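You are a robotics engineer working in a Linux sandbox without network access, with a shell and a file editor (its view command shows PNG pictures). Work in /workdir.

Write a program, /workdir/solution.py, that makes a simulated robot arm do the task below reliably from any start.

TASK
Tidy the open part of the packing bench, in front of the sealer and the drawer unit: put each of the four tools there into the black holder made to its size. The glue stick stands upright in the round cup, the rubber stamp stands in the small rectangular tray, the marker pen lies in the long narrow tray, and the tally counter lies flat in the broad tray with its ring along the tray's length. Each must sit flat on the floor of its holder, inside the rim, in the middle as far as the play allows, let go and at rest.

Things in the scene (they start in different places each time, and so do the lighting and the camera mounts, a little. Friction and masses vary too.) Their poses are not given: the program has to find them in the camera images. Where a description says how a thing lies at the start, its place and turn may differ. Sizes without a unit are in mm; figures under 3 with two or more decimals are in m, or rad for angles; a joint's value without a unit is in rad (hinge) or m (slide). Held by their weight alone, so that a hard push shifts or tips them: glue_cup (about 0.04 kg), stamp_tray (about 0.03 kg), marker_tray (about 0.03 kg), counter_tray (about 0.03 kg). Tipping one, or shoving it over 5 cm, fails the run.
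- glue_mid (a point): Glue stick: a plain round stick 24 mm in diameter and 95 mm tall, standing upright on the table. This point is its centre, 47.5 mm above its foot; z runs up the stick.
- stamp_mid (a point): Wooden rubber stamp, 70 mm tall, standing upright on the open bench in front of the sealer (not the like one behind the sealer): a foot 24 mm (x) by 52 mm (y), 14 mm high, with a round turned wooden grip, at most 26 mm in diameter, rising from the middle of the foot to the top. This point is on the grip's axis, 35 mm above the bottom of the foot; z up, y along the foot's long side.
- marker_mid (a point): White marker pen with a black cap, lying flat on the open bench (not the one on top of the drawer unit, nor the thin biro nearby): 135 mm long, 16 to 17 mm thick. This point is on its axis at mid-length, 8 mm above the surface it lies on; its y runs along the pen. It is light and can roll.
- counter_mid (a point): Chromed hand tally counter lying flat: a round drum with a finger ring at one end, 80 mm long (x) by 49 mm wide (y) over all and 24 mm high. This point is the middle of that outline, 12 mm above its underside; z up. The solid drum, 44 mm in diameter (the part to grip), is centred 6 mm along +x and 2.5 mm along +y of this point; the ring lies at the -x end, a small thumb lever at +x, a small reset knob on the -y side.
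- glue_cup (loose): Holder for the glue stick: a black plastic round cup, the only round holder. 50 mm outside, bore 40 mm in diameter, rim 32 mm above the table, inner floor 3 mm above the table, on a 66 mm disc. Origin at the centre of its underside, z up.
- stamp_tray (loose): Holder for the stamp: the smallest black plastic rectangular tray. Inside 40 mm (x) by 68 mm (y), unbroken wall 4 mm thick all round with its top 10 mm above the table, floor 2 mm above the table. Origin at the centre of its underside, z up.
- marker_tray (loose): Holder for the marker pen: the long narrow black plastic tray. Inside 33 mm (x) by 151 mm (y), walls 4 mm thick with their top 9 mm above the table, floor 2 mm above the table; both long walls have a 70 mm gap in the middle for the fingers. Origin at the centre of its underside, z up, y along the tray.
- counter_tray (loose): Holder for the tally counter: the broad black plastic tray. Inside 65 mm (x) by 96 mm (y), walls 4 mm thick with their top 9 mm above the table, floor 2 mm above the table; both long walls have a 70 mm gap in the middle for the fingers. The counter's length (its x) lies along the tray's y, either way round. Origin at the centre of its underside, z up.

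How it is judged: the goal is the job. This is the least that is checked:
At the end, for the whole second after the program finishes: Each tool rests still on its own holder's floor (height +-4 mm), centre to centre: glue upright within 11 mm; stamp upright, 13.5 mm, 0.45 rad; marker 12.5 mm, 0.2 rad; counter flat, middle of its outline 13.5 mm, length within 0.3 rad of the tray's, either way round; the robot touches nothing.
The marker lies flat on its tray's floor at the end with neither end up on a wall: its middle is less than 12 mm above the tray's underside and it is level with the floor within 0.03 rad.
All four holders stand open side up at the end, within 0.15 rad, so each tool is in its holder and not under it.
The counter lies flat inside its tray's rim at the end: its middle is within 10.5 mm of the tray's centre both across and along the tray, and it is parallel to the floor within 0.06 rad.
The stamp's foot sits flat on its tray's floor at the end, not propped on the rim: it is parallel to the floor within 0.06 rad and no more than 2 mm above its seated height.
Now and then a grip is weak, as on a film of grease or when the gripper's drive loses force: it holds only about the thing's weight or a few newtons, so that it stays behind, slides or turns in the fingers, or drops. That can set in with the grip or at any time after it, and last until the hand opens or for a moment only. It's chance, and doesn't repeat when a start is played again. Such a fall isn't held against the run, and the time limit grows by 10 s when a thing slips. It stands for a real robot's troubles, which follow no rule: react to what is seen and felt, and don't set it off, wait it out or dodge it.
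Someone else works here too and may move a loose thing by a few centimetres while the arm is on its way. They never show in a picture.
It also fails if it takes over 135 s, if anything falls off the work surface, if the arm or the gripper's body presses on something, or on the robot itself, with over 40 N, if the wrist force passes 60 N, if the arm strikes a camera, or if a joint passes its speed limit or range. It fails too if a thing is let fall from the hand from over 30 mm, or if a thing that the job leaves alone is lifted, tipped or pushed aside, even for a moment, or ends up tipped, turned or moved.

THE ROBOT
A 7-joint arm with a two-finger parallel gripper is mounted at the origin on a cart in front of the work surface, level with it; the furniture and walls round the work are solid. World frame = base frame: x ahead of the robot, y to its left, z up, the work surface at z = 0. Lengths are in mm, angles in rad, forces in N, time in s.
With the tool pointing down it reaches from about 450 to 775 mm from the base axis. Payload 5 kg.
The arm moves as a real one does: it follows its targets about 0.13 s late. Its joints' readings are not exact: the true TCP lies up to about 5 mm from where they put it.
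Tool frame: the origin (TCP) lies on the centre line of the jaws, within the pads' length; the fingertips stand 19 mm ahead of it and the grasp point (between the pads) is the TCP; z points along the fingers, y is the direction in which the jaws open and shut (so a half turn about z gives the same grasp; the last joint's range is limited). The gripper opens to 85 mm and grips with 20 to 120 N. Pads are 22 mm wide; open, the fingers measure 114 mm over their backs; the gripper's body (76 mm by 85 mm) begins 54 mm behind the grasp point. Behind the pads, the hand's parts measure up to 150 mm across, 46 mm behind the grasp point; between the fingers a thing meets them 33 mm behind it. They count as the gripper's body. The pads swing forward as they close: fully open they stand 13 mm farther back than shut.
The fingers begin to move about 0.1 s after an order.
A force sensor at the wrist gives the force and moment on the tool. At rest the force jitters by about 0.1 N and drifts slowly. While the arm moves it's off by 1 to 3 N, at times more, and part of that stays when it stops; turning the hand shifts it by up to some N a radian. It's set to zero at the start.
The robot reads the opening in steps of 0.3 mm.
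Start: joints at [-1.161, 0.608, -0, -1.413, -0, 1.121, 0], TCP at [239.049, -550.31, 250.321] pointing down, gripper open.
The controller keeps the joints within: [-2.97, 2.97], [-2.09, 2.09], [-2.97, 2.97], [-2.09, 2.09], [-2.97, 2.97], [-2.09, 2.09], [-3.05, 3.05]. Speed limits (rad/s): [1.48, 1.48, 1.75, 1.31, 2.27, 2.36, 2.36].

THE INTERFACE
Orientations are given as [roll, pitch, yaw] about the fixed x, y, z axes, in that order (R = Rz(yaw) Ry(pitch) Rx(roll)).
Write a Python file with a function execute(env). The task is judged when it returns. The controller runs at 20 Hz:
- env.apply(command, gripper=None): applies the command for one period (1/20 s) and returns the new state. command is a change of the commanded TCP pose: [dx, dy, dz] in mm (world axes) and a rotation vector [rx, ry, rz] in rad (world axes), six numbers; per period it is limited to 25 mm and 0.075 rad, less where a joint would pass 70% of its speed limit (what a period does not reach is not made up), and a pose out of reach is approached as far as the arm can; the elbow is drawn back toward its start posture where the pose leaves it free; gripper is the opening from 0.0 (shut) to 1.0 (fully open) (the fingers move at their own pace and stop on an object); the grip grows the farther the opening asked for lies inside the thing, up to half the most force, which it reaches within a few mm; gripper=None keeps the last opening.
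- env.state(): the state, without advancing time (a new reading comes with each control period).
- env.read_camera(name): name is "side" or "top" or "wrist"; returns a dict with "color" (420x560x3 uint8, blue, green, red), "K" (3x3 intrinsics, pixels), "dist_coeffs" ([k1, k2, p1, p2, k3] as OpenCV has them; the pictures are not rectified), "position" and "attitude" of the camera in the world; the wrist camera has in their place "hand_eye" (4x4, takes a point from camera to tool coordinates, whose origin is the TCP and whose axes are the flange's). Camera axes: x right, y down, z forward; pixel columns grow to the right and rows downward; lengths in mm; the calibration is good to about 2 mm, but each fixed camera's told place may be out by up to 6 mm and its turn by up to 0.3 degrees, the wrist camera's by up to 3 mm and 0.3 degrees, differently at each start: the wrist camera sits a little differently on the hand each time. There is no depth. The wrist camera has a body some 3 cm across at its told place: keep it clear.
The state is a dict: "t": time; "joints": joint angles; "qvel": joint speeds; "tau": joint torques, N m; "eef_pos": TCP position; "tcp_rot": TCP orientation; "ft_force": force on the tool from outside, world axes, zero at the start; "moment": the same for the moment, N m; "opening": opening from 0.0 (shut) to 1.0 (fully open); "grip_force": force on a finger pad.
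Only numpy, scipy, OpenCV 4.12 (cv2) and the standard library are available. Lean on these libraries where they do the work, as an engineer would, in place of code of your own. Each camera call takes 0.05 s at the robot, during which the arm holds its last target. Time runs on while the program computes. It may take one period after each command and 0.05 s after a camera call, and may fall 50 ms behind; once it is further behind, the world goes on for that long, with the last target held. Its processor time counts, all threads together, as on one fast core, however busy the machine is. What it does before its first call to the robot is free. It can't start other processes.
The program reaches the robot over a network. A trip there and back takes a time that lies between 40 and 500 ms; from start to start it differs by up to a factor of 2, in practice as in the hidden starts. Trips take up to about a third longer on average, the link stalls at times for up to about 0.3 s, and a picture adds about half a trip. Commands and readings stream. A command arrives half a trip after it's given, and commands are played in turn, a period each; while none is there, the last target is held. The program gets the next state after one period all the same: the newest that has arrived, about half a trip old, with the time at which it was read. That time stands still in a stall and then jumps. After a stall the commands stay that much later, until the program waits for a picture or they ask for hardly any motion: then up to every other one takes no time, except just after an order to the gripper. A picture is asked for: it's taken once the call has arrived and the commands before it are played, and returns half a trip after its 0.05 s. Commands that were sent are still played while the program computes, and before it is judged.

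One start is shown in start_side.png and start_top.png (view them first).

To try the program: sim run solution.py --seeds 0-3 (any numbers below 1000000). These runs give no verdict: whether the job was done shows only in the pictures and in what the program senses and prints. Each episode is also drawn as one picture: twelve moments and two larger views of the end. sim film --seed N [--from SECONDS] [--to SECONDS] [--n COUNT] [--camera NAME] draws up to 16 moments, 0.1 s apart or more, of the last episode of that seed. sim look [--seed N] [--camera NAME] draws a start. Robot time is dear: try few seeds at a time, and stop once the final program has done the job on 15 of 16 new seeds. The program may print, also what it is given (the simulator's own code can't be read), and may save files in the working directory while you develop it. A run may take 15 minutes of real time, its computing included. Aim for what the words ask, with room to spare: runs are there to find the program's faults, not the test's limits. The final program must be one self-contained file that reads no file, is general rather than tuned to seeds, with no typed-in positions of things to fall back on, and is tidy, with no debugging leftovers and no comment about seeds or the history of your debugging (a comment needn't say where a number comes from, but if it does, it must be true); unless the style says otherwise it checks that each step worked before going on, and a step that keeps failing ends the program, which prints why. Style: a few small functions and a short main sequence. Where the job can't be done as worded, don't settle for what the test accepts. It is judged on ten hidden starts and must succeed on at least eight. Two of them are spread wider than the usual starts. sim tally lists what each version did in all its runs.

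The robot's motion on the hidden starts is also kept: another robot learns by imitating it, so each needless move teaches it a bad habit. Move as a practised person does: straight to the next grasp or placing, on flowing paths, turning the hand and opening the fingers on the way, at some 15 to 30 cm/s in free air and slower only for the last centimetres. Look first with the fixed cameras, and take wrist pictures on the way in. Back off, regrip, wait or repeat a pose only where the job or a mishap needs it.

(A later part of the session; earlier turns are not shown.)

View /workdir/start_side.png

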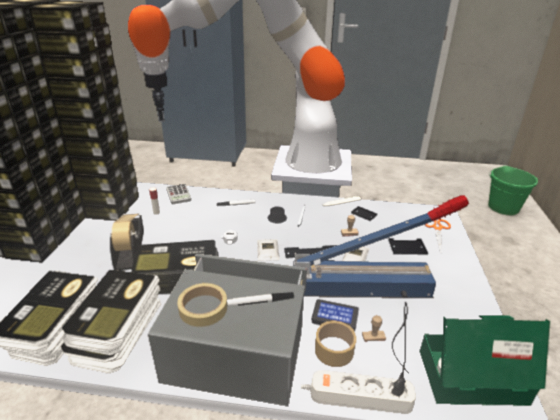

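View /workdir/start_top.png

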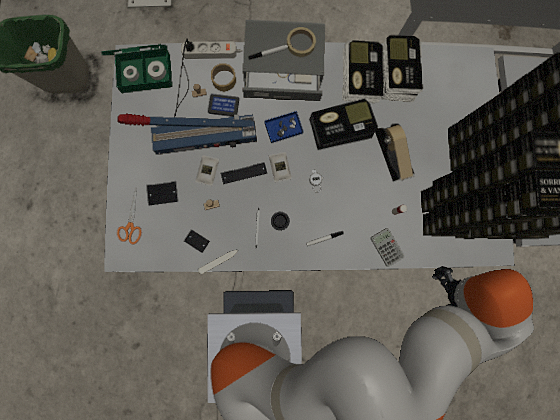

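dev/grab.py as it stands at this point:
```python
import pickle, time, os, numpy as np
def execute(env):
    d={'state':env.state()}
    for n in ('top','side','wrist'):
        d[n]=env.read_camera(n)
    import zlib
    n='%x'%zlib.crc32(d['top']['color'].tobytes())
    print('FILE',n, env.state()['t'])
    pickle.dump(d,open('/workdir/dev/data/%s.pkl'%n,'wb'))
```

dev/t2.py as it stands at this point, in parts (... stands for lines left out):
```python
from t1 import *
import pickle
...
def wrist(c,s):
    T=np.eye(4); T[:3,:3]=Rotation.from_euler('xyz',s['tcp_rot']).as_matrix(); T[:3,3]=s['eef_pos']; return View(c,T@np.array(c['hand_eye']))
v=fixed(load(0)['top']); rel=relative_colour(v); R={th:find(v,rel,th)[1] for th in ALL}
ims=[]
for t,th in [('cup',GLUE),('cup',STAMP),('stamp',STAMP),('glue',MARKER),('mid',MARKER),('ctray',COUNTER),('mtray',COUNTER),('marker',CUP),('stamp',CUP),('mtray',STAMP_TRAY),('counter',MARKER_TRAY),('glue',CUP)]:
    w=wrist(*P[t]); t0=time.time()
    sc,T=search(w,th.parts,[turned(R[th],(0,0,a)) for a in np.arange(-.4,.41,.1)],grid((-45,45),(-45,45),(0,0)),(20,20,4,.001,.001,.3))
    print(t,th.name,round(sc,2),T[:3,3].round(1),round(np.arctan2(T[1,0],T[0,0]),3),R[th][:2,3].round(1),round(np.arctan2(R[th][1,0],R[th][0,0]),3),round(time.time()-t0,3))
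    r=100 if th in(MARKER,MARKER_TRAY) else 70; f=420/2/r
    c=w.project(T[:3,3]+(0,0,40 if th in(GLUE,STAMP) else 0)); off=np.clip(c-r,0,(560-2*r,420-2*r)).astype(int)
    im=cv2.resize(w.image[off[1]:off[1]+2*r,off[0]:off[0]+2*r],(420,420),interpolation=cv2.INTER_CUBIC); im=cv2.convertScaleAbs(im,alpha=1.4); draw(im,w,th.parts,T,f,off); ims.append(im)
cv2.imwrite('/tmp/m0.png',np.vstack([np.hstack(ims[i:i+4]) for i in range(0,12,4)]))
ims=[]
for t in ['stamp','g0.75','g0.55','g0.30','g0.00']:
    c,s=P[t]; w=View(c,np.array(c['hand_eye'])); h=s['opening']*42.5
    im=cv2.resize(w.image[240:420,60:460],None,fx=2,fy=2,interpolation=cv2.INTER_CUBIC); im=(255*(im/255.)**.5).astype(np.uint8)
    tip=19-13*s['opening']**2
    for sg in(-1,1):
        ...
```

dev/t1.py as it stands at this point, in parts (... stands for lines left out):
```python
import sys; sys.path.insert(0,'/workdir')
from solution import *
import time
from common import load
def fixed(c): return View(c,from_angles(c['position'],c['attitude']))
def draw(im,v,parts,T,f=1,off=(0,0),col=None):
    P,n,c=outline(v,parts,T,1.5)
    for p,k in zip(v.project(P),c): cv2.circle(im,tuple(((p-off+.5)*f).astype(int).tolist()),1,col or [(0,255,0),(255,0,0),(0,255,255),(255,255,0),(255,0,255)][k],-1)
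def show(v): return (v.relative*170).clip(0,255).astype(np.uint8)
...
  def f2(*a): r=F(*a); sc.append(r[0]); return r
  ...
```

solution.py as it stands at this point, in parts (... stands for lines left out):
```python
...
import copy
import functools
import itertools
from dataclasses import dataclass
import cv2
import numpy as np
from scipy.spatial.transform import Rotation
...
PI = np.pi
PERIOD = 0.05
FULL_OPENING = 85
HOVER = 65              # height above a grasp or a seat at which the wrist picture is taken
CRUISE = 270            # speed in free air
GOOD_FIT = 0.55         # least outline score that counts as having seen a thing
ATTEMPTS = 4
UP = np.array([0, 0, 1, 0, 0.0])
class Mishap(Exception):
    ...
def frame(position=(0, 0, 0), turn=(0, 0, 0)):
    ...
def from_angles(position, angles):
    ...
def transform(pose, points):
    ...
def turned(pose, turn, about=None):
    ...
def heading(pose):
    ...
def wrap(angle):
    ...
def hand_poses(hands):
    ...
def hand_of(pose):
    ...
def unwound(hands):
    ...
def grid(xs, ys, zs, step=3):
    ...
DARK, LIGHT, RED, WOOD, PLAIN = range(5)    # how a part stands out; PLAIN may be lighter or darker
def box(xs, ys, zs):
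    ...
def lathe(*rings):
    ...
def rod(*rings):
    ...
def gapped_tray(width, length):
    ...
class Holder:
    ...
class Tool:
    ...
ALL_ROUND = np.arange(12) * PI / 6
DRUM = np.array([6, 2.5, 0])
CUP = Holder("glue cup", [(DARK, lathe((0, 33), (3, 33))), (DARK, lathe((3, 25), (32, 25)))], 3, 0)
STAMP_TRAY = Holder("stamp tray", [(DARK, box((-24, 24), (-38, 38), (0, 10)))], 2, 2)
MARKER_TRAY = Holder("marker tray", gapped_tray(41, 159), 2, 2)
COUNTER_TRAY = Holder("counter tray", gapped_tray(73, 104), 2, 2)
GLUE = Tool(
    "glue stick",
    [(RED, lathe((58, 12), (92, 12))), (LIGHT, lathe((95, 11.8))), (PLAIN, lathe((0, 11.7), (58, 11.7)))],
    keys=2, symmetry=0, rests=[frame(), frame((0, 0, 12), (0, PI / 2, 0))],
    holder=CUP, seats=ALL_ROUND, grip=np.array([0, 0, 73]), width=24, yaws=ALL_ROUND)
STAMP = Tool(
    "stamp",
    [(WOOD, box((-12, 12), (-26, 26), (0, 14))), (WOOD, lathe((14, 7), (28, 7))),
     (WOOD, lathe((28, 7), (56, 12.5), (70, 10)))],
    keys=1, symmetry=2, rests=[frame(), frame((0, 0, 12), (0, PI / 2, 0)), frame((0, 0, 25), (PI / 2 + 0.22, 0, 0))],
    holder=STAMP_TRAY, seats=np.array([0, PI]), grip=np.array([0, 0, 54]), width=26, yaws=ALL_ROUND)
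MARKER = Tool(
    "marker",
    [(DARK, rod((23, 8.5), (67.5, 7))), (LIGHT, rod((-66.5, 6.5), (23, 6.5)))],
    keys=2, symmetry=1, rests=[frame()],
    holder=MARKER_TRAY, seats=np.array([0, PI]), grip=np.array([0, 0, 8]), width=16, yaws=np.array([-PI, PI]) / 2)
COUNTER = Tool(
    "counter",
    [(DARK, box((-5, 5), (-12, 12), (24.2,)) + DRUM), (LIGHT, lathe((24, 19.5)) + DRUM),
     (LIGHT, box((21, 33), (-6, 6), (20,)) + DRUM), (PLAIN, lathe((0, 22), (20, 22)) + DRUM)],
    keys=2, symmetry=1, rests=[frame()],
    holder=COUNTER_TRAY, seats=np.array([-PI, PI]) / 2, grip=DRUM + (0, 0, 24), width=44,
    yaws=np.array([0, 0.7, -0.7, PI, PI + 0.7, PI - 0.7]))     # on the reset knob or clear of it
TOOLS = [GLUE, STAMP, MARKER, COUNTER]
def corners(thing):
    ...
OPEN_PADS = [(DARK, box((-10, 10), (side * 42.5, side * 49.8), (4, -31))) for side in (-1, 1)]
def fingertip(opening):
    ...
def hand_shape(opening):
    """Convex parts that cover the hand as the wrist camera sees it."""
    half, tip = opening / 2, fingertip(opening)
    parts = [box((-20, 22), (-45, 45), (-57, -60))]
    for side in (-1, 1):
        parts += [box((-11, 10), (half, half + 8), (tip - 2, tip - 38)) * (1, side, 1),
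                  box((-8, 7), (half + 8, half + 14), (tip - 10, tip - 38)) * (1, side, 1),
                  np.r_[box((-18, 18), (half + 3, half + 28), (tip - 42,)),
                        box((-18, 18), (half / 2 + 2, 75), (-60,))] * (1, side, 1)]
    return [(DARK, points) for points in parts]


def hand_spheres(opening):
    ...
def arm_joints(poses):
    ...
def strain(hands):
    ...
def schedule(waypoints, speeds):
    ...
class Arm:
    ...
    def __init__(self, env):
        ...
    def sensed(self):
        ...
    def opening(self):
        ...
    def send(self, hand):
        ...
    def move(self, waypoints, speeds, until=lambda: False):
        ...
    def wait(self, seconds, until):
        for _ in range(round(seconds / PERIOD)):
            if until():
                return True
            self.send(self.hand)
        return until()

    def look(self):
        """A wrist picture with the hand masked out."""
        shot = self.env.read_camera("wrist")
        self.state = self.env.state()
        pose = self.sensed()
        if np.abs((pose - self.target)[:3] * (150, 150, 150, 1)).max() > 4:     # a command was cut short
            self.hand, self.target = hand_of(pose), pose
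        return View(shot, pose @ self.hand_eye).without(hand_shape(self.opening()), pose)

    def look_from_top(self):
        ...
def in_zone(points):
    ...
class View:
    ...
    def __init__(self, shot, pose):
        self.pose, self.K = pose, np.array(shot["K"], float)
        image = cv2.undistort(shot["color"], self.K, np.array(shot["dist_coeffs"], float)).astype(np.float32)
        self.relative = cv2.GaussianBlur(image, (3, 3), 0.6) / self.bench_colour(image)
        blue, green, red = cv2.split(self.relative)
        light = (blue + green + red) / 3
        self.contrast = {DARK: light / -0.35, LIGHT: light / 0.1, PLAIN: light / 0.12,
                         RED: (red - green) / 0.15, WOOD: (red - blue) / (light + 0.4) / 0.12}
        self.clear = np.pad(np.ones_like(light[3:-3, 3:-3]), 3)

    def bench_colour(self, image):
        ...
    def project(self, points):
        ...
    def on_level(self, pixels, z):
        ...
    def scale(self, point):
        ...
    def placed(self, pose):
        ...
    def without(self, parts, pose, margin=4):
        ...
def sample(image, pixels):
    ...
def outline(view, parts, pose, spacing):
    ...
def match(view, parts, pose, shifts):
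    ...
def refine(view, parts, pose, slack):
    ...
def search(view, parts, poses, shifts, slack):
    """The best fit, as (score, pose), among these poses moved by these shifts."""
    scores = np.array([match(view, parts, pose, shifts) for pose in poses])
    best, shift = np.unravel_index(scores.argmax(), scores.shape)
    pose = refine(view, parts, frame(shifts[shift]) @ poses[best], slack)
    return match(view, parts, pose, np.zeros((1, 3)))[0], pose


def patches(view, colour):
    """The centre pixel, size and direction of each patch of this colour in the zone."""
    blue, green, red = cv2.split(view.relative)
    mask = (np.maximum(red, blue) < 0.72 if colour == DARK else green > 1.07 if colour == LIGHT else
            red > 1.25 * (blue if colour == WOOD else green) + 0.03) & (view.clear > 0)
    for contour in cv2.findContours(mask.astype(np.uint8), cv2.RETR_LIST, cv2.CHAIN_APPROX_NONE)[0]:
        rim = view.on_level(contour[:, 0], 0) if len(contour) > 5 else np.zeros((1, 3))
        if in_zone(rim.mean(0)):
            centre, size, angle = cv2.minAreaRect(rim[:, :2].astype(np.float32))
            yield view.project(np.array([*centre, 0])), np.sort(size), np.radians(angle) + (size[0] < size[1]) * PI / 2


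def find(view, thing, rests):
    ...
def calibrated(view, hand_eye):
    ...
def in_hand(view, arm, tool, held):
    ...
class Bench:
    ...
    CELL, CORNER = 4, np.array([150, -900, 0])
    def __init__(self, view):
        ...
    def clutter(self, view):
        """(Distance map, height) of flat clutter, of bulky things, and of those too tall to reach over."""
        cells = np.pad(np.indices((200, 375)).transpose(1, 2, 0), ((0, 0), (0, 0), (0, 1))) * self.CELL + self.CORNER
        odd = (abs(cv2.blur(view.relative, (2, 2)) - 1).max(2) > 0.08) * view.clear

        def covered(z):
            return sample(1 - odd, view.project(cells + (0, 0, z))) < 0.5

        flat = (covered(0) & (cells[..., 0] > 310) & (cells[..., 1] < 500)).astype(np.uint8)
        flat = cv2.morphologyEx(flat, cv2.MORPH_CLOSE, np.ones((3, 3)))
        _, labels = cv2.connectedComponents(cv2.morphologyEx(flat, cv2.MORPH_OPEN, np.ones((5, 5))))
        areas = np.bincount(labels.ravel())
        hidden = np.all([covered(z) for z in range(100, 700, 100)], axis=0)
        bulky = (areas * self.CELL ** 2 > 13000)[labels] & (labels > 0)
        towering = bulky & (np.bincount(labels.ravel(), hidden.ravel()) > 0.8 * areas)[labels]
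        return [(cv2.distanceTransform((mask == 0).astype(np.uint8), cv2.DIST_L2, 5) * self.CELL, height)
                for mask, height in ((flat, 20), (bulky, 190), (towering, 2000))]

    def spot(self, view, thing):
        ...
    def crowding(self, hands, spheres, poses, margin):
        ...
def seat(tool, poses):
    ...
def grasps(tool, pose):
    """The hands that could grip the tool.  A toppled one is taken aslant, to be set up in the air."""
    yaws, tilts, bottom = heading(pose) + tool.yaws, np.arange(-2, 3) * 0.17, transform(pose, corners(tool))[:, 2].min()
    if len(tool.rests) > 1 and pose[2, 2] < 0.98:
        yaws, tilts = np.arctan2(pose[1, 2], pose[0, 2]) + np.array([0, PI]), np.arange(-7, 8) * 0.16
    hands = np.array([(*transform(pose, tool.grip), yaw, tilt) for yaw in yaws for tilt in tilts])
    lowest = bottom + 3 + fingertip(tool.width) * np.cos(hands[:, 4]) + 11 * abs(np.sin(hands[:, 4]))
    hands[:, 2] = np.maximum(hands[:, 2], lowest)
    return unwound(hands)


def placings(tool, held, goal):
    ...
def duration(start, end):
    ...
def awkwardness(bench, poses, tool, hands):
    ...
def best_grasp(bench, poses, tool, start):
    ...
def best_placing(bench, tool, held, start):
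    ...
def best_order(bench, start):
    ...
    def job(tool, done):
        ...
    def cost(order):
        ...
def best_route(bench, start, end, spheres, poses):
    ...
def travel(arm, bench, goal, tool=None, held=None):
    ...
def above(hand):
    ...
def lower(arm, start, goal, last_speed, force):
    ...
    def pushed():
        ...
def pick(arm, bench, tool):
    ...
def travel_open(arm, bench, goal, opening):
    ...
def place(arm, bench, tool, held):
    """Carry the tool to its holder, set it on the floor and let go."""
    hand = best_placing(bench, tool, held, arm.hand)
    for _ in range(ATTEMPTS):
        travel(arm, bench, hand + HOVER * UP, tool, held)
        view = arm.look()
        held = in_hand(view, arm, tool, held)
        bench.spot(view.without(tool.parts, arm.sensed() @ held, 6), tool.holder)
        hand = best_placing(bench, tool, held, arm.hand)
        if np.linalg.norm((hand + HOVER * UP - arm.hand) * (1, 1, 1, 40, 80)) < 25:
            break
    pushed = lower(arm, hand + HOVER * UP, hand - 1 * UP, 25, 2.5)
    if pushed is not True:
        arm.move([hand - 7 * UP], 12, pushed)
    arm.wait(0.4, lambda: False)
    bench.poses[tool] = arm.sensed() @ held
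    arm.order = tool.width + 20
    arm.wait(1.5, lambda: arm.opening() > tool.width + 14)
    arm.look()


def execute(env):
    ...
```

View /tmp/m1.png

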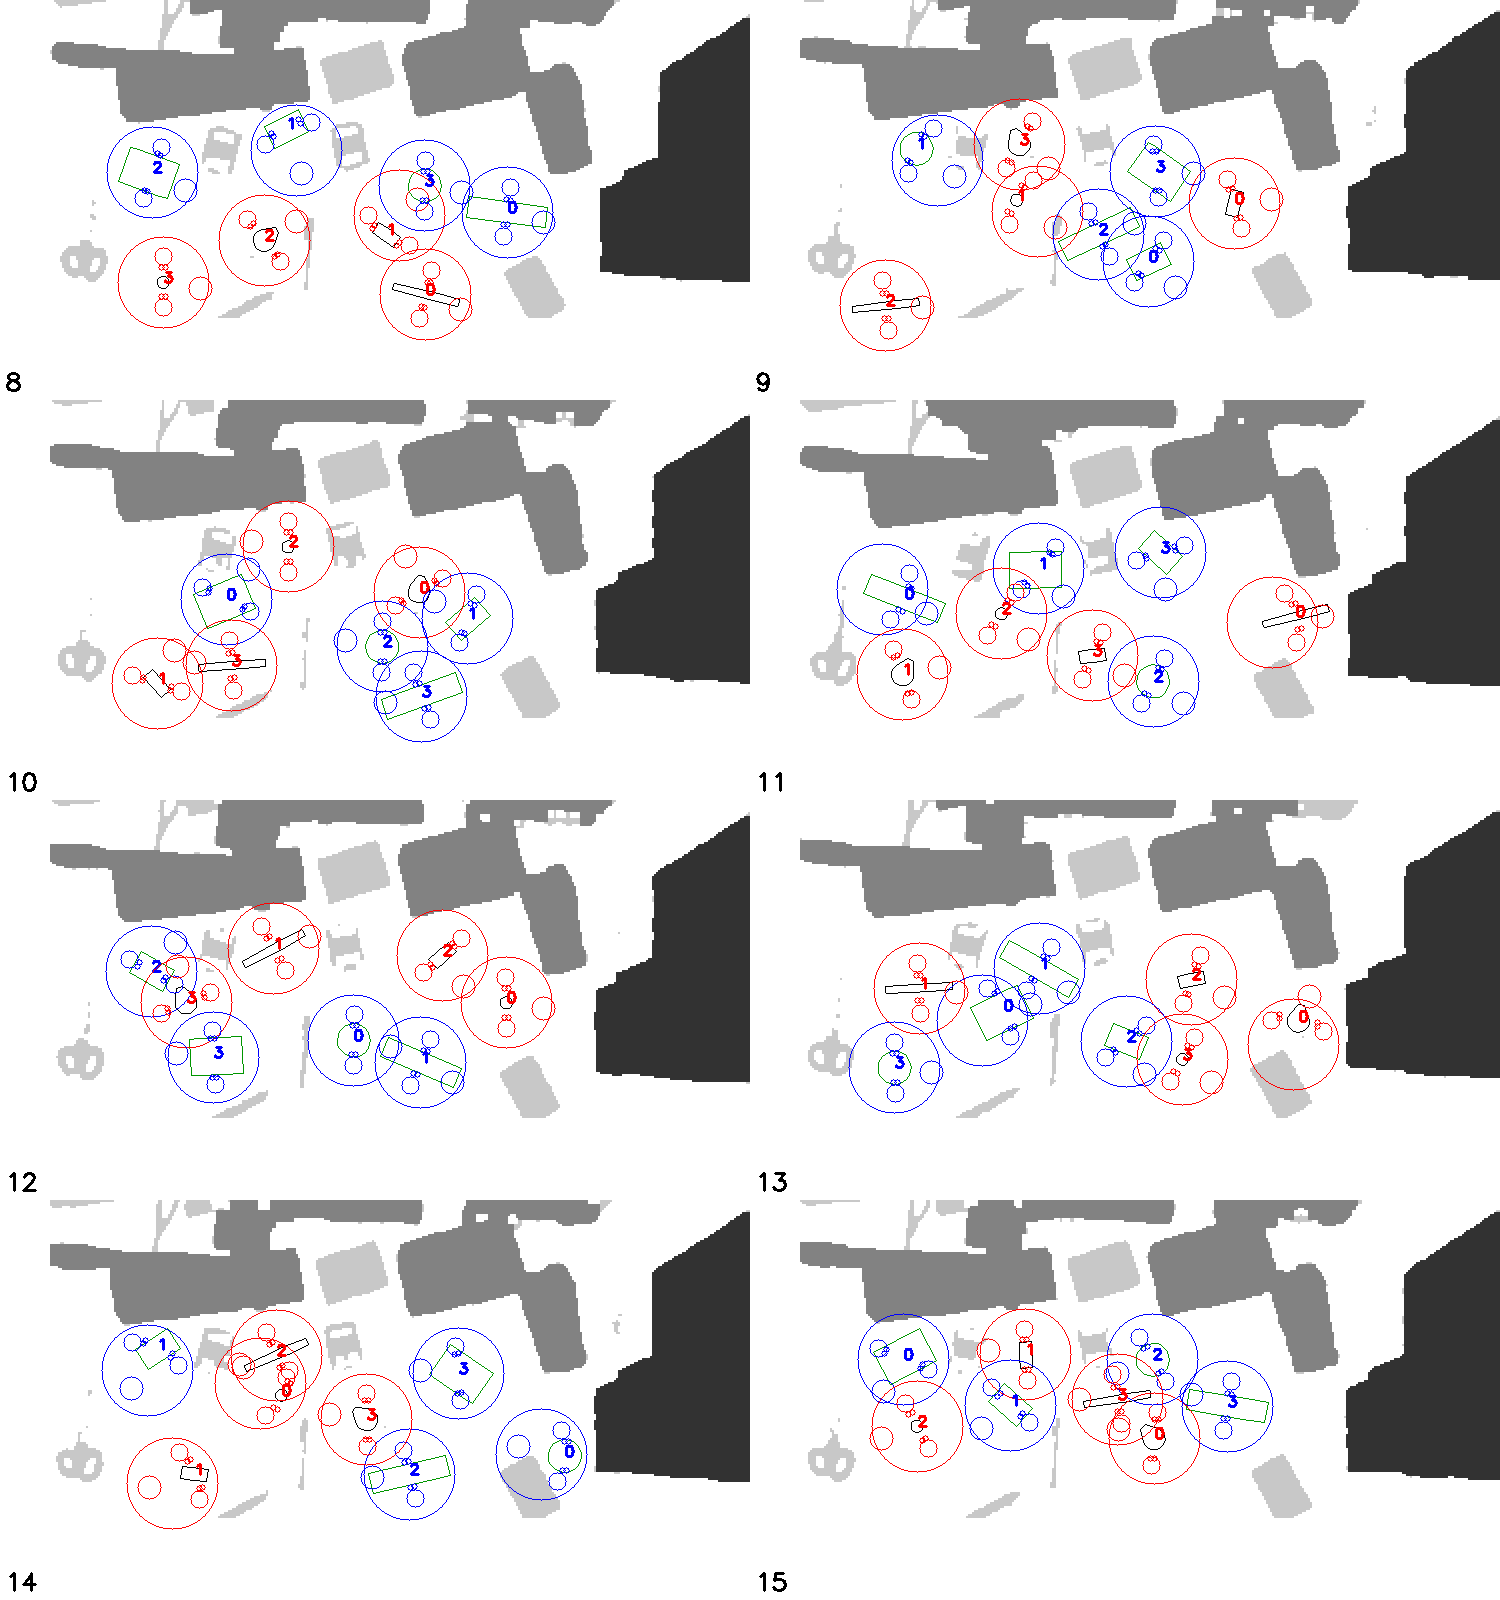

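```bash
cd /workdir; sed -i 's/(bulky, 190)/(bulky, 165)/' solution.py; mkdir -p dev/logs; cat > dev/rec.py <<'E'
import pickle, zlib, traceback, numpy as np, sys, types
S=types.ModuleType('sol'); sys.modules['sol']=S
exec(compile(open('/workdir/solution.py').read(),'solution.py','exec'),S.__dict__)
class Rec:
    def __init__(s,env): s.env=env; s.log=[]; s.pics=[]; s.fits=[]
    def state(s): return s.env.state()
    def apply(s,c,gripper=None):
        st=s.env.apply(c,gripper); s.log.append((np.array(c),gripper,st)); return st
    def read_camera(s,n):
        a=s.env.state(); c=s.env.read_camera(n); s.pics.append((n,c,a,s.env.state(),len(s.log))); return c
def execute(env):
    r=Rec(env); search=S.search; names={id(t.parts):t.name for t in S.TOOLS+[t.holder for t in S.TOOLS]}
    def s2(view,parts,poses,shifts,slack):
        sc,T=search(view,parts,poses,shifts,slack); n=names.get(id(parts),'pads')
        r.fits.append((len(r.pics)-1,n,sc,T,view.pose,np.packbits(view.clear>0)))
        return sc,T
    S.search=s2
    try: S.execute(r)
    except Exception: print(traceback.format_exc())
    S.search=search
    n='%x'%zlib.crc32(r.pics[0][1]['color'].tobytes()); print('FILE',n)
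    pickle.dump((r.log,r.pics,r.fits),open('/workdir/dev/data/%s.pkl'%n,'wb'))
E
cat > dev/go.sh <<'E'
#!/bin/bash
cd /workdir; sim run ${2:-dev/rec.py} --seeds $1 > /tmp/o.txt; cat /tmp/o.txt | grep -v FILE; python3 - <<'P'
import re,os
t=open('/tmp/o.txt').read()
for s,n in re.findall(r'seed (\d+): .*?FILE (\w+)',t,re.S): os.rename(f'dev/data/{n}.pkl',f'dev/logs/{s}.pkl')
P
E
chmod +x dev/go.sh
cat > dev/view.py <<'E'
from t1 import *
import pickle
TH={t.name:t.parts for t in ALL}; TH['pads']=OPEN_PADS
def loadlog(s): return pickle.load(open(f'/workdir/dev/logs/{s}.pkl','rb'))
def sheet(s,out='/tmp/m0.png',sel=None):
    log,pics,fits=loadlog(s); ims=[]
    for i,(n,c,a,b,k) in enumerate(pics):
        K=np.array(c['K']); im=cv2.undistort(c['color'],K,np.array(c['dist_coeffs'])); im=(255*(im/255.)**.7).astype(np.uint8); y=15
        cv2.putText(im,'%d t=%.1f'%(i,b['t']),(450,15),0,.5,(0,0,255),1)
        for j,name,sc,T,P,clear in fits:
            if j!=i: continue
            v=object.__new__(View); v.K=K; v.pose=P
            m=np.unpackbits(clear).reshape(420,560)
            if y==15 and n=='wrist': cv2.drawContours(im,cv2.findContours(m,cv2.RETR_LIST,2)[0],-1,(0,0,200),1)
            Pn,nn,cc=outline(v,TH[name],T,2.5)
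            for p,kk in zip(v.project(Pn),cc): cv2.circle(im,tuple(p.round().astype(int).tolist()),1,[(0,255,0),(255,0,0),(0,255,255),(255,255,0),(255,0,255)][kk],-1)
            txt='%s %.2f %s %s'%(name,sc,T[:3,3].round(1),Rotation.from_matrix(T[:3,:3]).as_euler('xyz').round(2))
            if n=='wrist': print(i,'%.1f'%b['t'],txt)
            cv2.putText(im,txt[:len(name)+5],(5,y),0,.5,(0,0,255),1); y+=15
        if (sel is None and i>1) or (sel and i in sel): ims.append(im)
    while len(ims)%3: ims.append(ims[0]*0)
    cv2.imwrite(out,np.vstack([np.hstack(ims[i:i+3]) for i in range(0,len(ims),3)]))
def trace(s,t0,t1):
    log,pics,fits=loadlog(s); p=np.array([239.049,-550.31,250.321])
    for c,g,st in log:
        p=p+c[:3]
        if t0<=st['t']<=t1: print('%.2f'%st['t'],p.round(1),st['eef_pos'].round(1),'F',st['ft_force'].round(1),'g %.1f %.1f %.1f'%(g*85,st['opening']*85,st['grip_force']))
if __name__=='__main__':
    if len(sys.argv)>3: trace(int(sys.argv[1]),float(sys.argv[2]),float(sys.argv[3]))
    else: sheet(int(sys.argv[1]),sel=eval(sys.argv[2]) if len(sys.argv)>2 else None)
E
dev/go.sh 0; cd dev; python3 view.py 0
```

View /tmp/m0.png

```text
seed 0: stopped at 11.52 s: the force at the wrist passed 60 N (11.52 s, 0.75 s of it while the program computed)
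  peaks (forces smoothed over 0.04 s; joint_speed as a share of its limit): {'wrist_N': 63.77, 'joint_speed': 0.56}
  printed:
    Traceback (most recent call last):
      File "/workdir/dev/rec.py", line 18, in execute
        try: S.execute(r)
             ~~~~~~~~~^^^
      File "solution.py", line 724, in execute
        place(arm, bench, tool, pick(arm, bench, tool))
                                ~~~~^^^^^^^^^^^^^^^^^^
      File "solution.py", line 686, in pick
        raise Mishap(f"the fingers met something on the way to the {tool.name}")
    sol.Mishap: the fingers met something on the way to the marker
    
seed 0 drawn, picture: /workdir/pics/film_26_0.png
1 run
0 0.1 pads 0.88 [-1.1  0.9 -0.5] [ 0. -0. -0.]
2 3.1 glue stick 0.92 [ 396.5 -210.6   -2.1] [ 0.   -0.   -0.06]
3 6.5 glue stick 0.89 [-0.  -0.1 73. ] [-3.14 -0.   -1.04]
3 6.5 glue cup 0.98 [ 585.8 -305.1   -2.1] [ 0.   -0.    0.02]
5 10.4 marker 0.74 [ 504.4 -442.8   -5.4] [ 0.   -0.    2.58]
```

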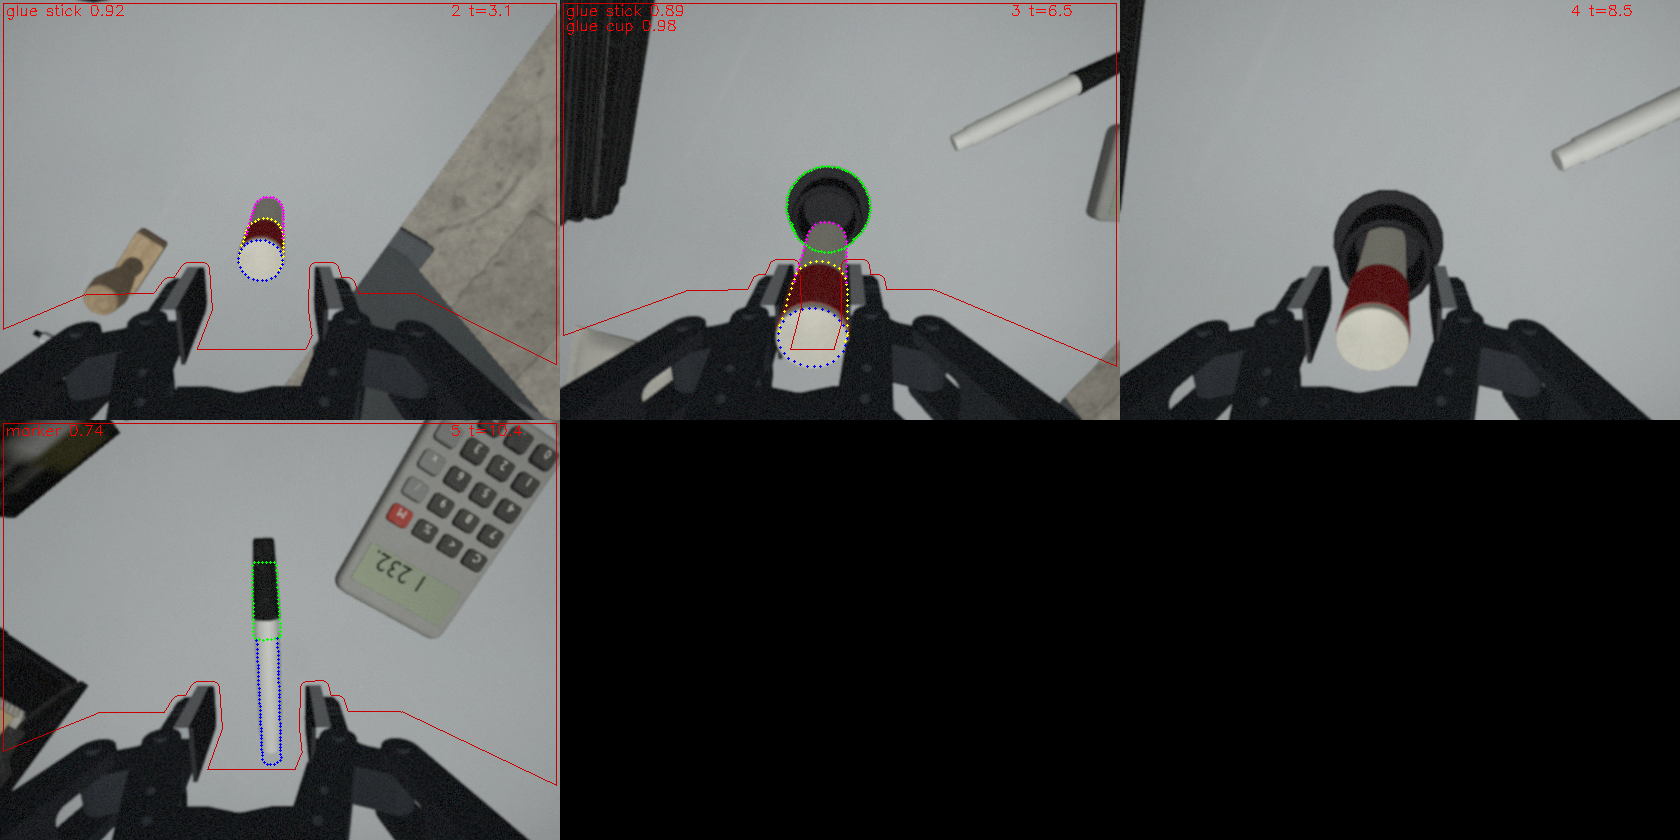

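```bash
cd /workdir/dev; python3 view.py 0 2.7 4.9; echo; python3 view.py 0 6.3 8.7; echo; python3 view.py 0 10.9 12
```

```text
2.73 [ 395.1 -213.6  139.3] [ 384.8 -236.7  155.8] F [ 0.9  1.8 -1.7] g 48.0 47.9 0.0
2.79 [ 395.5 -212.7  138.4] [ 388.8 -227.8  150. ] F [ 0.7  1.8 -1.2] g 48.0 47.9 0.0
2.84 [ 395.6 -212.4  138.1] [ 391.4 -222.   145.9] F [ 0.2  1.3 -1. ] g 48.0 47.9 0.0
2.88 [ 395.7 -212.3  138. ] [ 392.9 -218.5  143.2] F [ 0.5  0.8 -0.9] g 48.0 47.9 0.0
3.17 [ 395.7 -212.3  137.8] [ 395.6 -212.4  138.1] F [-0.   0.  -0.5] g 48.0 47.9 0.0
3.22 [ 395.7 -212.3  137.1] [ 395.7 -212.4  138. ] F [ 0.1 -0.1 -0.2] g 48.0 47.9 0.0
3.27 [ 395.8 -212.1  135.2] [ 395.7 -212.3  138. ] F [ 0.   0.1 -0.3] g 48.0 47.9 0.0
3.33 [ 395.9 -211.9  132. ] [ 395.7 -212.3  137.9] F [ 0.1 -0.2 -0. ] g 48.0 47.9 0.0
3.38 [ 396.  -211.6  127.3] [ 395.7 -212.3  137.4] F [-0.2 -0.1  0.2] g 48.0 47.9 0.0
3.43 [ 396.2 -211.2  121.6] [ 395.8 -212.2  136.3] F [-0.6  0.   0.7] g 48.0 47.9 0.0
3.48 [ 396.3 -210.9  115.3] [ 395.9 -212.1  134.6] F [-0.5  0.3  1. ] g 48.0 47.9 0.0
3.53 [ 396.4 -210.8  108.8] [ 396.  -211.9  130.8] F [ 0.1  0.5 -0.1] g 48.0 47.9 0.0
3.58 [ 396.5 -210.7  102.3] [ 396.2 -211.6  127.2] F [-0.2 -0.1  0.5] g 48.0 47.9 0.0
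3.63 [ 396.5 -210.6   96. ] [ 396.3 -211.3  121.1] F [-0.6 -0.1 -0.7] g 48.0 47.9 0.0
3.67 [ 396.5 -210.6   90.1] [ 396.4 -211.1  117.2] F [-0.6  0.2  0.2] g 48.0 47.9 0.0
3.73 [ 396.5 -210.6   84.9] [ 396.5 -210.9  108.9] F [-0.1  0.3 -0.3] g 48.0 47.9 0.0
3.77 [ 396.5 -210.6   80.6] [ 396.5 -210.8  103.7] F [-0.1 -0.5  0.2] g 48.0 47.9 0.0
3.83 [ 396.5 -210.6   77.2] [ 396.5 -210.7   96.6] F [ 0.1 -0.1  0. ] g 48.0 47.9 0.0
3.88 [ 396.5 -210.6   74.7] [ 396.5 -210.7   90.9] F [ 0.4 -0.  -0.7] g 48.0 47.9 0.0
3.93 [ 396.5 -210.6   72.9] [ 396.5 -210.6   85.9] F [-1.   0.6 -1.3] g 48.0 47.9 0.0
3.98 [ 396.5 -210.6   71.8] [ 396.5 -210.6   81.7] F [-0.6  0.4 -0.3] g 48.0 47.9 0.0
4.02 [ 396.5 -210.6   71.2] [ 396.4 -210.6   79.3] F [-0.6  1.  -0.5] g 48.0 47.9 0.0
4.08 [ 396.5 -210.6   70.9] [ 396.4 -210.6   76. ] F [-0.1  0.1 -0.5] g 48.0 47.9 0.0
4.12 [ 396.5 -210.6   70.9] [ 396.4 -210.6   74. ] F [-0.  -0.5 -0.7] g 48.0 47.9 0.0
4.17 [ 396.5 -210.6   70.9] [ 396.4 -210.6   72.6] F [-0.2  0.1 -0.5] g 12.0 47.9 0.0
4.23 [ 396.5 -210.6   70.9] [ 396.4 -210.6   71.7] F [ 0.1 -0.1 -0.3] g 12.0 47.9 0.0
4.28 [ 396.5 -210.6   70.9] [ 396.4 -210.6   71.3] F [ 0.2  0.1 -0.2] g 12.0 47.9 0.0
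4.33 [ 396.5 -210.6   70.9] [ 396.4 -210.6   71. ] F [-0.1  0.1 -0.4] g 12.0 46.7 0.0
4.38 [ 396.5 -210.6   70.9] [ 396.5 -210.6   70.9] F [-0.1  0.1 -0.6] g 12.0 40.8 0.0
4.43 [ 396.5 -210.6   70.9] [ 396.5 -210.6   70.9] F [-0.2  0.2 -0.6] g 12.0 32.2 0.0
4.47 [ 396.5 -210.6   70.9] [ 396.5 -210.6   70.9] F [-0.2  0.1 -0.8] g 12.0 27.2 0.0
4.53 [ 396.5 -210.6   70.9] [ 396.5 -210.6   70.9] F [-0.8  0.8  5.9] g 12.0 23.1 58.3
4.58 [ 396.5 -210.6   71.1] [ 396.5 -210.6   70.9] F [-0.6  0.5  5. ] g 12.0 23.1 58.3
4.62 [ 396.5 -210.6   72.1] [ 396.5 -210.6   70.9] F [-0.8  0.3  5.1] g 12.0 23.1 58.3
4.67 [ 396.5 -210.6   74.5] [ 396.5 -210.6   71. ] F [-0.7  0.4  4.2] g 12.0 23.1 58.3
4.73 [ 396.5 -210.6   78.7] [ 396.5 -210.6   71.1] F [-0.1 -0.2 -1. ] g 12.0 23.1 58.6
4.78 [ 396.5 -210.6   84.8] [ 396.5 -210.6   71.4] F [-0.4 -0.3 -1.3] g 12.0 23.1 58.6
4.83 [ 396.5 -210.6   92.3] [ 396.4 -210.6   72.5] F [-0.2  0.1 -2.1] g 12.0 23.1 58.6
4.88 [ 396.5 -210.6  100.6] [ 396.4 -210.6   75.3] F [-0.1 -0.1 -1.8] g 12.0 23.1 58.6

6.50 [ 584.1 -305.4  138.7] [ 583.7 -305.1  139. ] F [-0.5  0.1 -0.5] g 12.0 23.1 58.6
6.57 [ 584.1 -305.3  137.9] [ 583.9 -305.3  138.9] F [-0.6 -0.1 -0.7] g 12.0 23.1 58.6
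6.62 [ 584.3 -305.3  136.1] [ 584.  -305.3  138.8] F [-0.5  0.4 -0.4] g 12.0 23.1 58.6
6.66 [ 584.5 -305.2  132.8] [ 584.1 -305.4  138.7] F [-0.4  0.4 -0.1] g 12.0 23.1 58.6
6.72 [ 584.8 -305.1  128.2] [ 584.1 -305.4  138.2] F [-0.4  0.1  0.1] g 12.0 23.1 58.6
6.77 [ 585.1 -305.   122.5] [ 584.3 -305.4  136.9] F [-0.7 -0.1  0. ] g 12.0 23.1 58.6
6.82 [ 585.3 -304.9  116.2] [ 584.5 -305.3  134.6] F [-0.4 -0.1  0.2] g 12.0 23.1 58.6
6.86 [ 585.5 -304.8  109.7] [ 584.7 -305.2  131.8] F [-0.2  0.1  1. ] g 12.0 23.1 58.6
6.92 [ 585.5 -304.8  103.2] [ 584.9 -305.1  126.7] F [-1.1  0.3  0.7] g 12.0 23.1 58.6
6.97 [ 585.6 -304.8   97.1] [ 585.2 -305.   121.6] F [-0.5  0.   0.1] g 12.0 23.1 58.6
7.00 [ 585.6 -304.8   91.5] [ 585.3 -305.   117.8] F [-0.4  0.3 -0.1] g 12.0 23.1 58.6
7.06 [ 585.6 -304.8   87. ] [ 585.5 -304.9  110.8] F [-0.7  0.3  0.1] g 12.0 23.1 58.6
7.11 [ 585.6 -304.8   83.6] [ 585.5 -304.8  104.6] F [-0.6  0.7 -0.3] g 12.0 23.1 58.6
7.16 [ 585.6 -304.8   81.2] [ 585.5 -304.8   98.7] F [0.1 0.8 0.1] g 12.0 23.1 58.6
7.21 [ 585.6 -304.8   79.5] [ 585.5 -304.8   93.3] F [-0.5  0.4 -1.3] g 12.0 23.1 58.6
7.26 [ 585.6 -304.8   78.2] [ 585.5 -304.8   88.8] F [-0.5  0.5 -1.7] g 12.0 23.1 58.6
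7.31 [ 585.6 -304.8   76.9] [ 585.5 -304.7   85.2] F [-0.2 -0.1 -1.4] g 12.0 23.1 58.6
7.37 [ 585.6 -304.8   75.8] [ 585.5 -304.7   82. ] F [-0.2  0.3 -1. ] g 12.0 23.1 58.6
7.42 [ 585.6 -304.8   74.7] [ 585.5 -304.7   80.1] F [-0.8  0.  -0.9] g 12.0 23.1 58.6
7.46 [ 585.6 -304.8   73.9] [ 585.5 -304.8   78.8] F [-0.3  0.3 -0.8] g 12.0 23.1 58.6
7.49 [ 585.6 -304.8   73.3] [ 585.5 -304.8   77.8] F [-0.2  0.4 -0.4] g 12.0 23.1 58.6
7.57 [ 585.6 -304.8   73. ] [ 585.5 -304.8   75.9] F [-0.1  0.5 -0.7] g 12.0 23.1 58.6
7.62 [ 585.6 -304.8   72.9] [ 585.5 -304.8   74.9] F [-2.1  0.2 16. ] g 12.0 23.1 60.4
7.67 [ 585.6 -304.8   72.9] [ 585.7 -305.    74.8] F [-5.6  1.5 29.3] g 12.0 23.1 61.8
7.69 [ 585.6 -304.8   72.9] [ 585.8 -305.1   74.7] F [-6.6  2.1 34.7] g 12.0 23.1 62.3
7.77 [ 585.6 -304.8   72.9] [ 585.9 -305.2   74.6] F [-8.8  3.  42.8] g 12.0 23.1 63.2
7.81 [ 585.6 -304.8   72.9] [ 586.  -305.2   74.6] F [-9.3  3.2 44.3] g 12.0 23.1 63.4
7.86 [ 585.6 -304.8   72.9] [ 586.  -305.2   74.6] F [-9.7  3.3 45.4] g 12.0 23.1 63.5
7.92 [ 585.6 -304.8   72.9] [ 586.  -305.2   74.6] F [-9.9  3.7 45.9] g 12.0 23.1 63.5
7.97 [ 585.6 -304.8   72.9] [ 586.  -305.2   74.6] F [-9.9  3.4 45.9] g 12.0 23.1 63.5
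8.02 [ 585.6 -304.8   72.9] [ 586.  -305.2   74.6] F [-9.9  3.4 46.2] g 12.0 23.1 63.5
8.07 [ 585.6 -304.8   72.9] [ 586.  -305.2   74.6] F [-9.9  3.5 46.1] g 44.0 23.1 63.5
8.11 [ 585.6 -304.8   72.9] [ 586.  -305.2   74.6] F [-9.7  3.5 46. ] g 44.0 23.1 63.6
8.15 [ 585.6 -304.8   72.9] [ 586.  -305.2   74.6] F [-9.9  3.7 46.1] g 44.0 23.1 63.6
8.22 [ 585.6 -304.8   72.9] [ 586.1 -305.2   74.5] F [ 1.9 -1.7  5.3] g 44.0 24.5 1.1
8.27 [ 585.6 -304.8   72.9] [ 585.8 -305.    73.5] F [-0.6  0.5 -0.9] g 44.0 31.3 0.0
8.31 [ 585.6 -304.8   72.9] [ 585.6 -304.8   73.1] F [-0.7  0.2 -0. ] g 44.0 37.5 0.0
8.37 [ 585.6 -304.8   72.9] [ 585.6 -304.8   73. ] F [-0.5 -0.1  0.1] g 44.0 43.8 0.0
8.58 [ 585.6 -304.8   73.2] [ 585.5 -304.8   72.9] F [-0.5  0.2  0.2] g 40.0 44.0 0.0
8.63 [ 585.6 -304.8   74.2] [ 585.6 -304.8   72.9] F [-0.4  0.   0.1] g 40.0 44.0 0.0
8.69 [ 585.6 -304.8   76.6] [ 585.5 -304.8   73. ] F [-0.5  0.1  0.2] g 40.0 44.0 0.0

10.90 [ 504.2 -443.1   50.9] [ 501.  -448.6   74.5] F [ 1.3 -1.   0.5] g 40.0 39.9 0.0
10.96 [ 504.3 -442.9   44.5] [ 502.1 -446.8   68.8] F [ 1.6 -0.4  0.1] g 40.0 39.9 0.0
11.00 [ 504.4 -442.8   38.4] [ 502.8 -445.7   64.2] F [ 1.  -0.5 -0.3] g 40.0 39.9 0.0
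11.06 [ 504.4 -442.8   32.8] [ 503.6 -444.3   57.2] F [ 1.3 -0.2  0.4] g 40.0 39.9 0.0
11.11 [ 504.4 -442.8   28. ] [ 504.  -443.6   51.1] F [ 0.7 -1.1 -0.5] g 40.0 39.9 0.0
11.16 [ 504.4 -442.8   24.1] [ 504.2 -443.2   44.9] F [ 0.1  0.2 -1. ] g 40.0 39.9 0.0
11.18 [ 504.4 -442.8   21.1] [ 504.3 -443.1   41.9] F [ 0.4 -0.2 -1.2] g 40.0 39.9 0.0
11.24 [ 504.4 -442.8   18.9] [ 504.3 -442.9   35.4] F [ 0.5 -0.3 -0.8] g 40.0 39.9 0.0
11.31 [ 504.4 -442.8   17.5] [ 504.3 -442.8   29. ] F [ 0.6 -0.9 -0.6] g 40.0 39.9 0.0
11.34 [ 504.4 -442.8   16.6] [ 504.3 -442.8   26.3] F [ 0.3 -0.2 -1.1] g 40.0 39.9 0.0
11.40 [ 504.4 -442.8   16.1] [ 504.3 -442.7   22.5] F [ 0.8 -0.8 -0.8] g 40.0 39.9 0.0
11.46 [ 504.4 -442.8   16. ] [ 504.4 -442.8   19.9] F [-7.1  6.7 46.1] g 40.0 39.9 23.6
```

```bash
cd /workdir/dev; cat > t4.py <<'E'
from view import *
import solution
log,pics=pickle.load(open('explore.pkl','rb'))
P={t:(c,b) for t,c,a,b in pics}
c,s=P['mtray']
g=c['color'].mean(2); print(g[385:392,200:260].mean(1) if 0 else g[379:393,185:205].mean(1).round(1))
print((g[379:393,185:205].mean(1)/g[379,185:205].mean())**2.2)
print(g[240:260,160:180].round(0)[8:12])
v=fixed(load(0)['top']); B=Bench(v)
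for gam in (1,1.6,2.2):
  print('gamma',gam)
  def mk(c,T):
      c=dict(c); w=View(c,T); im=cv2.undistort(c['color'],w.K,np.array(c['dist_coeffs'])).astype(np.float32)
      rel=cv2.GaussianBlur((im/w.bench_colour(im))**gam,(3,3),.6); L=rel.mean(2); w.contrast[DARK]=L/-.35; return w
  E=[]
  for s in range(24):
      d=load(s); c=d['wrist']; st=d['state']; he=np.array(c['hand_eye']); w=mk(c,from_angles(st['eef_pos'],st['tcp_rot'])@he)
      E.append((calibrated(w,he)-he)[:3,3])
  print('he',np.mean(E,0).round(2),np.std(E,0).round(2),E[0].round(2))
  for t,th in [('marker',CUP),('stamp',CUP),('glue',CUP),('mid',CUP),('mtray',STAMP_TRAY),('counter',MARKER_TRAY)]:
      c,s=P[t]; T=from_angles(s['eef_pos'],s['tcp_rot']); he=frame(E[0]-np.mean(E,0))@np.array(c['hand_eye']); w=mk(c,T@he).without(hand_shape(85),T)
      sc,T=search(w,th.parts,[B.poses[th]],grid((-15,15),(-15,15),(0,0)),(20,20,10,.001,.001,.3)); print(t,th.name,round(sc,2),T[:3,3].round(1))
E
python3 t4.py
```

```text
[128.9 126.4 122.5 116.6 111.2  95.3  64.1  28.9  11.3  10.   10.6  11.1
  10.4  10.6]
[1.         0.95672716 0.89350283 0.80155504 0.72191133 0.51467734
 0.21516961 0.03715944 0.00473562 0.00364722 0.00405837 0.00458354
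 0.00397422 0.00414348]
[[137. 137. 138. 137. 139. 137. 134. 140. 138. 140. 139. 138. 136. 136.
  137. 139. 140. 139. 138. 134.]
 [138. 135. 137. 140. 134. 138. 137. 138. 138. 140. 141. 135. 132. 139.
  137. 135. 138. 137. 132. 125.]
 [135. 137. 137. 140. 138. 134. 137. 138. 133. 140. 140. 136. 137. 139.
  139. 137. 134. 137. 122.  98.]
 [141. 138. 139. 137. 136. 139. 138. 140. 137. 133. 138. 135. 136. 136.
  135. 136. 138. 122. 100.  65.]]
gamma 1
he [-0.1   0.15  0.02] [1.18 1.05 1.2 ] [ 1.13 -0.94  0.5 ]
marker glue cup 1.0 [ 581.8 -305.3   -1.6]
stamp glue cup 1.0 [ 584.1 -306.2   -1.5]
glue glue cup 1.0 [ 583.7 -303.8   -1.4]
mid glue cup 1.0 [ 589.2 -298.2   -4. ]
mtray stamp tray 1.0 [403.8 213.4  -1.7]
counter marker tray 0.96 [6.409e+02 2.920e+01 6.000e-01]
gamma 1.6
he [ 0.1   0.16 -0.47] [1.18 1.05 1.21] [ 1.36 -0.92 -0.05]
marker glue cup 1.0 [ 5.828e+02 -3.052e+02  4.000e-01]
stamp glue cup 1.0 [ 5.841e+02 -3.055e+02  2.000e-01]
glue glue cup 1.0 [ 584.1 -304.5    0.7]
mid glue cup 1.0 [ 587.9 -299.5   -1.3]
mtray stamp tray 1.0 [404.5 214.   -0. ]
counter marker tray 0.96 [641.2  29.5   2.3]
gamma 2.2
he [ 0.24  0.18 -0.84] [1.18 1.06 1.22] [ 1.51 -0.9  -0.43]
marker glue cup 1.0 [ 583.5 -305.1    1.8]
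stamp glue cup 1.0 [ 584.1 -305.     1.4]
glue glue cup 1.0 [ 584.5 -305.     2.2]
mid glue cup 1.0 [ 587.  -300.3    0.7]
mtray stamp tray 1.0 [404.9 214.4   1.1]
counter marker tray 0.96 [641.4  29.8   3.5]
```

```bash
cd /workdir; python3 - <<'E'
s=open('solution.py').read()
def rep(a,b):
    global s
    assert s.count(a)==1,(s.count(a),a); s=s.replace(a,b)
rep('''        self.relative = cv2.GaussianBlur(image, (3, 3), 0.6) / self.bench_colour(image)
        blue, green, red = cv2.split(self.relative)
        light = (blue + green + red) / 3
        self.contrast = {DARK: light / -0.35, LIGHT: light / 0.1, PLAIN: light / 0.12,
                         RED: (red - green) / 0.15, WOOD: (red - blue) / (light + 0.4) / 0.12}
''','''        linear = cv2.pow(image / self.bench_colour(image), 2.2)     # edges blur evenly only in linear light
        self.relative = cv2.GaussianBlur(linear, (3, 3), 0.6)
        blue, green, red = cv2.split(self.relative)
        light = (blue + green + red) / 3
        self.contrast = {DARK: light / -0.55, LIGHT: light / 0.22, PLAIN: light / 0.22,
                         RED: (red - green) / (light + 0.3) / 0.25, WOOD: (red - blue) / (light + 0.3) / 0.28}
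''')
rep('''    mask = (np.maximum(red, blue) < 0.72 if colour == DARK else green > 1.07 if colour == LIGHT else
            red > 1.25 * (blue if colour == WOOD else green) + 0.03) & (view.clear > 0)''',
'''    mask = (np.maximum(red, blue) < 0.6 if colour == DARK else green > 1.18 if colour == LIGHT else
            red > 1.6 * (blue if colour == WOOD else green) + 0.03) & (view.clear > 0)''')
rep('''    pose = refine(view, parts, frame(shifts[shift]) @ poses[best], slack)
''','''    pose = refine(view, parts, frame(shifts[shift]) @ poses[best], slack)
    lengthwise = pose[:3, np.ptp(np.concatenate([points for _, points in parts]), axis=0).argmax()]
    slides = np.outer(np.arange(-24, 25, 2), lengthwise * (np.ptp(shifts, axis=0) > 0))
    slide = slides[match(view, parts, pose, slides).argmax()]       # long sides say little about this direction
    if np.linalg.norm(slide) > 3:
        pose = refine(view, parts, frame(slide) @ poses_height(pose, poses[best], shifts), slack)
''')
s=s.replace("frame(slide) @ poses_height(pose, poses[best], shifts)","frame(slide) @ pose")
rep("abs(cv2.blur(view.relative, (2, 2)) - 1).max(2) > 0.08","abs(cv2.blur(view.relative, (3, 3)) - 1).max(2) > 0.13")
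rep("cv2.MORPH_CLOSE, np.ones((3, 3))","cv2.MORPH_CLOSE, np.ones((5, 5))")
rep("box((-20, 22), (-45, 45), (-57, -60))","box((-20, 12), (-45, 45), (-57, -60))")
rep('''        shot = self.env.read_camera("wrist")
        self.state = self.env.state()
        pose = self.sensed()
        if np.abs((pose - self.target)[:3] * (150, 150, 150, 1)).max() > 4:     # a command was cut short
            self.hand, self.target = hand_of(pose), pose
''','''        self.send(self.hand)
        shot = self.env.read_camera("wrist")
        self.state = self.env.state()
        lag = hand_of(self.sensed()) - self.hand
        if np.linalg.norm(lag * WEIGHTS) > 3:       # more than lag: a command was cut short
            self.hand, self.target, lag = self.hand + lag, self.sensed(), 0
        pose = hand_poses(self.hand + 2.5 * lag)    # the picture is older than the reading
''')
rep("UP = np","WEIGHTS = np.array([1, 1, 1, 60, 100])   # what a hand's turn counts for in mm\nUP = np")
rep("bottom + 3 +","bottom + 3.5 +")
rep('''    pushed = lower(arm, hand + HOVER * UP, hand - 1 * UP, 25, 2.5)
    if pushed is not True:
        arm.move([hand - 7 * UP], 12, pushed)
    arm.wait(0.4, lambda: False)
''','''    lower(arm, hand + HOVER * UP, hand + 5 * UP, 50, 2.5)
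    w = arm.opening()
    for d in (-3, -2, -1.3, -0.8, -0.4, 0):
        arm.order = w + d
        arm.wait(0.45, lambda: False)
        print(tool.name, w, d, round(arm.opening(), 1), round(arm.state["grip_force"], 1))
    f = arm.state["ft_force"][2]
    arm.move([hand - 5 * UP], 3.5, lambda: arm.state["ft_force"][2] - f > 2)
    print("contact at", arm.state["eef_pos"][2] - hand[2])
    arm.wait(0.4, lambda: False)
    print("force", arm.state["ft_force"], arm.state["grip_force"], arm.state["eef_pos"][2] - hand[2], arm.hand[2] - hand[2])
''')
open('solution.py','w').write(s)
E
cd dev; sed -i 's/return (v.relative\*170)/return (v.relative**.4545*170)/' t1.py; python3 t1.py | cut -c1-60
cat > t5.py <<'E'
from t1 import *
import solution
solution.OPEN_PADS[:]=[(DARK, box((-X0, X1), (side * 42.5, side * 49.8), (Z, -31))) for side in (-1, 1) for X0,X1,Z in [eval(sys.argv[1])]]
F=solution.search; sc=[]
def f2(*a): r=F(*a); sc.append(r[0]); return r
solution.search=f2
E=[]
for s in range(24):
    d=load(s); c=d['wrist']; st=d['state']; he=np.array(c['hand_eye']); w=View(c,from_angles(st['eef_pos'],st['tcp_rot'])@he)
    E.append((calibrated(w,he)-he)[:3,3])
print('he',np.mean(E,0).round(2),np.std(E,0).round(2),E[0].round(2),min(sc),np.mean(sc))
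E
python3 t5.py 10,10,4;python3 t5.py 11,11,6; python3 t5.py 10,10,5;  python3 t5.py 10.2,9.8,4.8
```

```text
0 1.00 1.00 1.00 1.00 0.77 0.99 0.95 0.94 1.88s 0.16s  | glu
1 1.00 1.00 0.99 1.00 0.70 0.98 0.76 0.92 1.55s 0.19s  | mar
2 1.00 1.00 1.00 1.00 0.76 0.99 0.95 0.91 1.59s 0.14s  | glu
3 1.00 1.00 0.99 1.00 0.69 0.98 0.94 0.98 1.97s 0.12s  | cou
4 1.00 1.00 1.00 0.99 0.78 0.99 0.99 0.93 1.06s 0.10s  | cou
5 1.00 1.00 1.00 1.00 0.71 0.98 0.96 0.80 1.15s 0.11s  | glu
6 1.00 0.99 1.00 1.00 0.71 0.97 0.95 0.76 1.10s 0.14s  | cou
7 1.00 1.00 1.00 1.00 0.71 0.98 0.99 0.85 1.15s 0.14s  | glu
8 1.00 1.00 1.00 1.00 0.78 0.99 0.98 0.91 1.40s 0.15s  | mar
9 1.00 1.00 1.00 1.00 0.75 0.98 0.93 0.98 1.28s 0.11s  | glu
10 1.00 1.00 1.00 1.00 0.74 0.98 0.90 0.93 1.47s 0.13s  | co
11 1.00 1.00 1.00 0.99 0.71 0.99 0.95 0.97 1.49s 0.11s  | ma
12 1.00 1.00 1.00 0.99 0.75 0.99 0.99 0.93 1.29s 0.12s  | gl
13 1.00 1.00 1.00 1.00 0.74 0.99 0.92 0.81 0.99s 0.09s  | co
14 1.00 1.00 1.00 1.00 0.74 1.00 0.97 0.91 0.90s 0.08s  | gl
15 1.00 1.00 1.00 0.99 0.76 0.98 0.96 0.82 0.98s 0.08s  | co
16 1.00 1.00 0.99 1.00 0.71 0.99 0.86 0.91 1.26s 0.13s  | st
17 1.00 0.99 1.00 1.00 0.71 1.00 1.00 0.90 1.47s 0.14s  | co
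18 1.00 1.00 1.00 1.00 0.79 0.98 0.99 0.97 1.67s 0.18s  | gl
19 1.00 1.00 1.00 1.00 0.77 0.99 0.93 0.77 1.17s 0.13s  | co
20 1.00 1.00 1.00 1.00 0.71 0.86 0.64 0.95 1.56s 0.14s  | gl
21 1.00 1.00 0.99 1.00 0.72 0.99 0.89 0.97 1.35s 0.16s  | ma
22 1.00 1.00 1.00 1.00 0.82 0.99 0.97 0.81 1.20s 0.08s  | gl
23 1.00 1.00 1.00 0.99 0.73 1.00 0.91 0.93 1.04s 0.07s  | gl
he [ 0.24  0.18 -0.86] [1.18 1.06 1.21] [ 1.52 -0.9  -0.43] 0.70708 0.83799195
he [0.35 0.21 1.61] [1.11 1.01 1.15] [ 1.24 -0.83  1.84] 0.7009913 0.830062
he [0.25 0.19 0.13] [1.19 1.06 1.22] [ 1.55 -0.89  0.53] 0.71750724 0.8471232
he [ 0.04  0.19 -0.07] [1.18 1.06 1.21] [ 1.32 -0.89  0.32] 0.71329504 0.8461841
/workdir/solution.py:528: RuntimeWarning: overflow encountered in multiply
  return [(cv2.distanceTransform((mask == 0).astype(np.uint8), cv2.DIST_L2, 5) * self.CELL, height)
```

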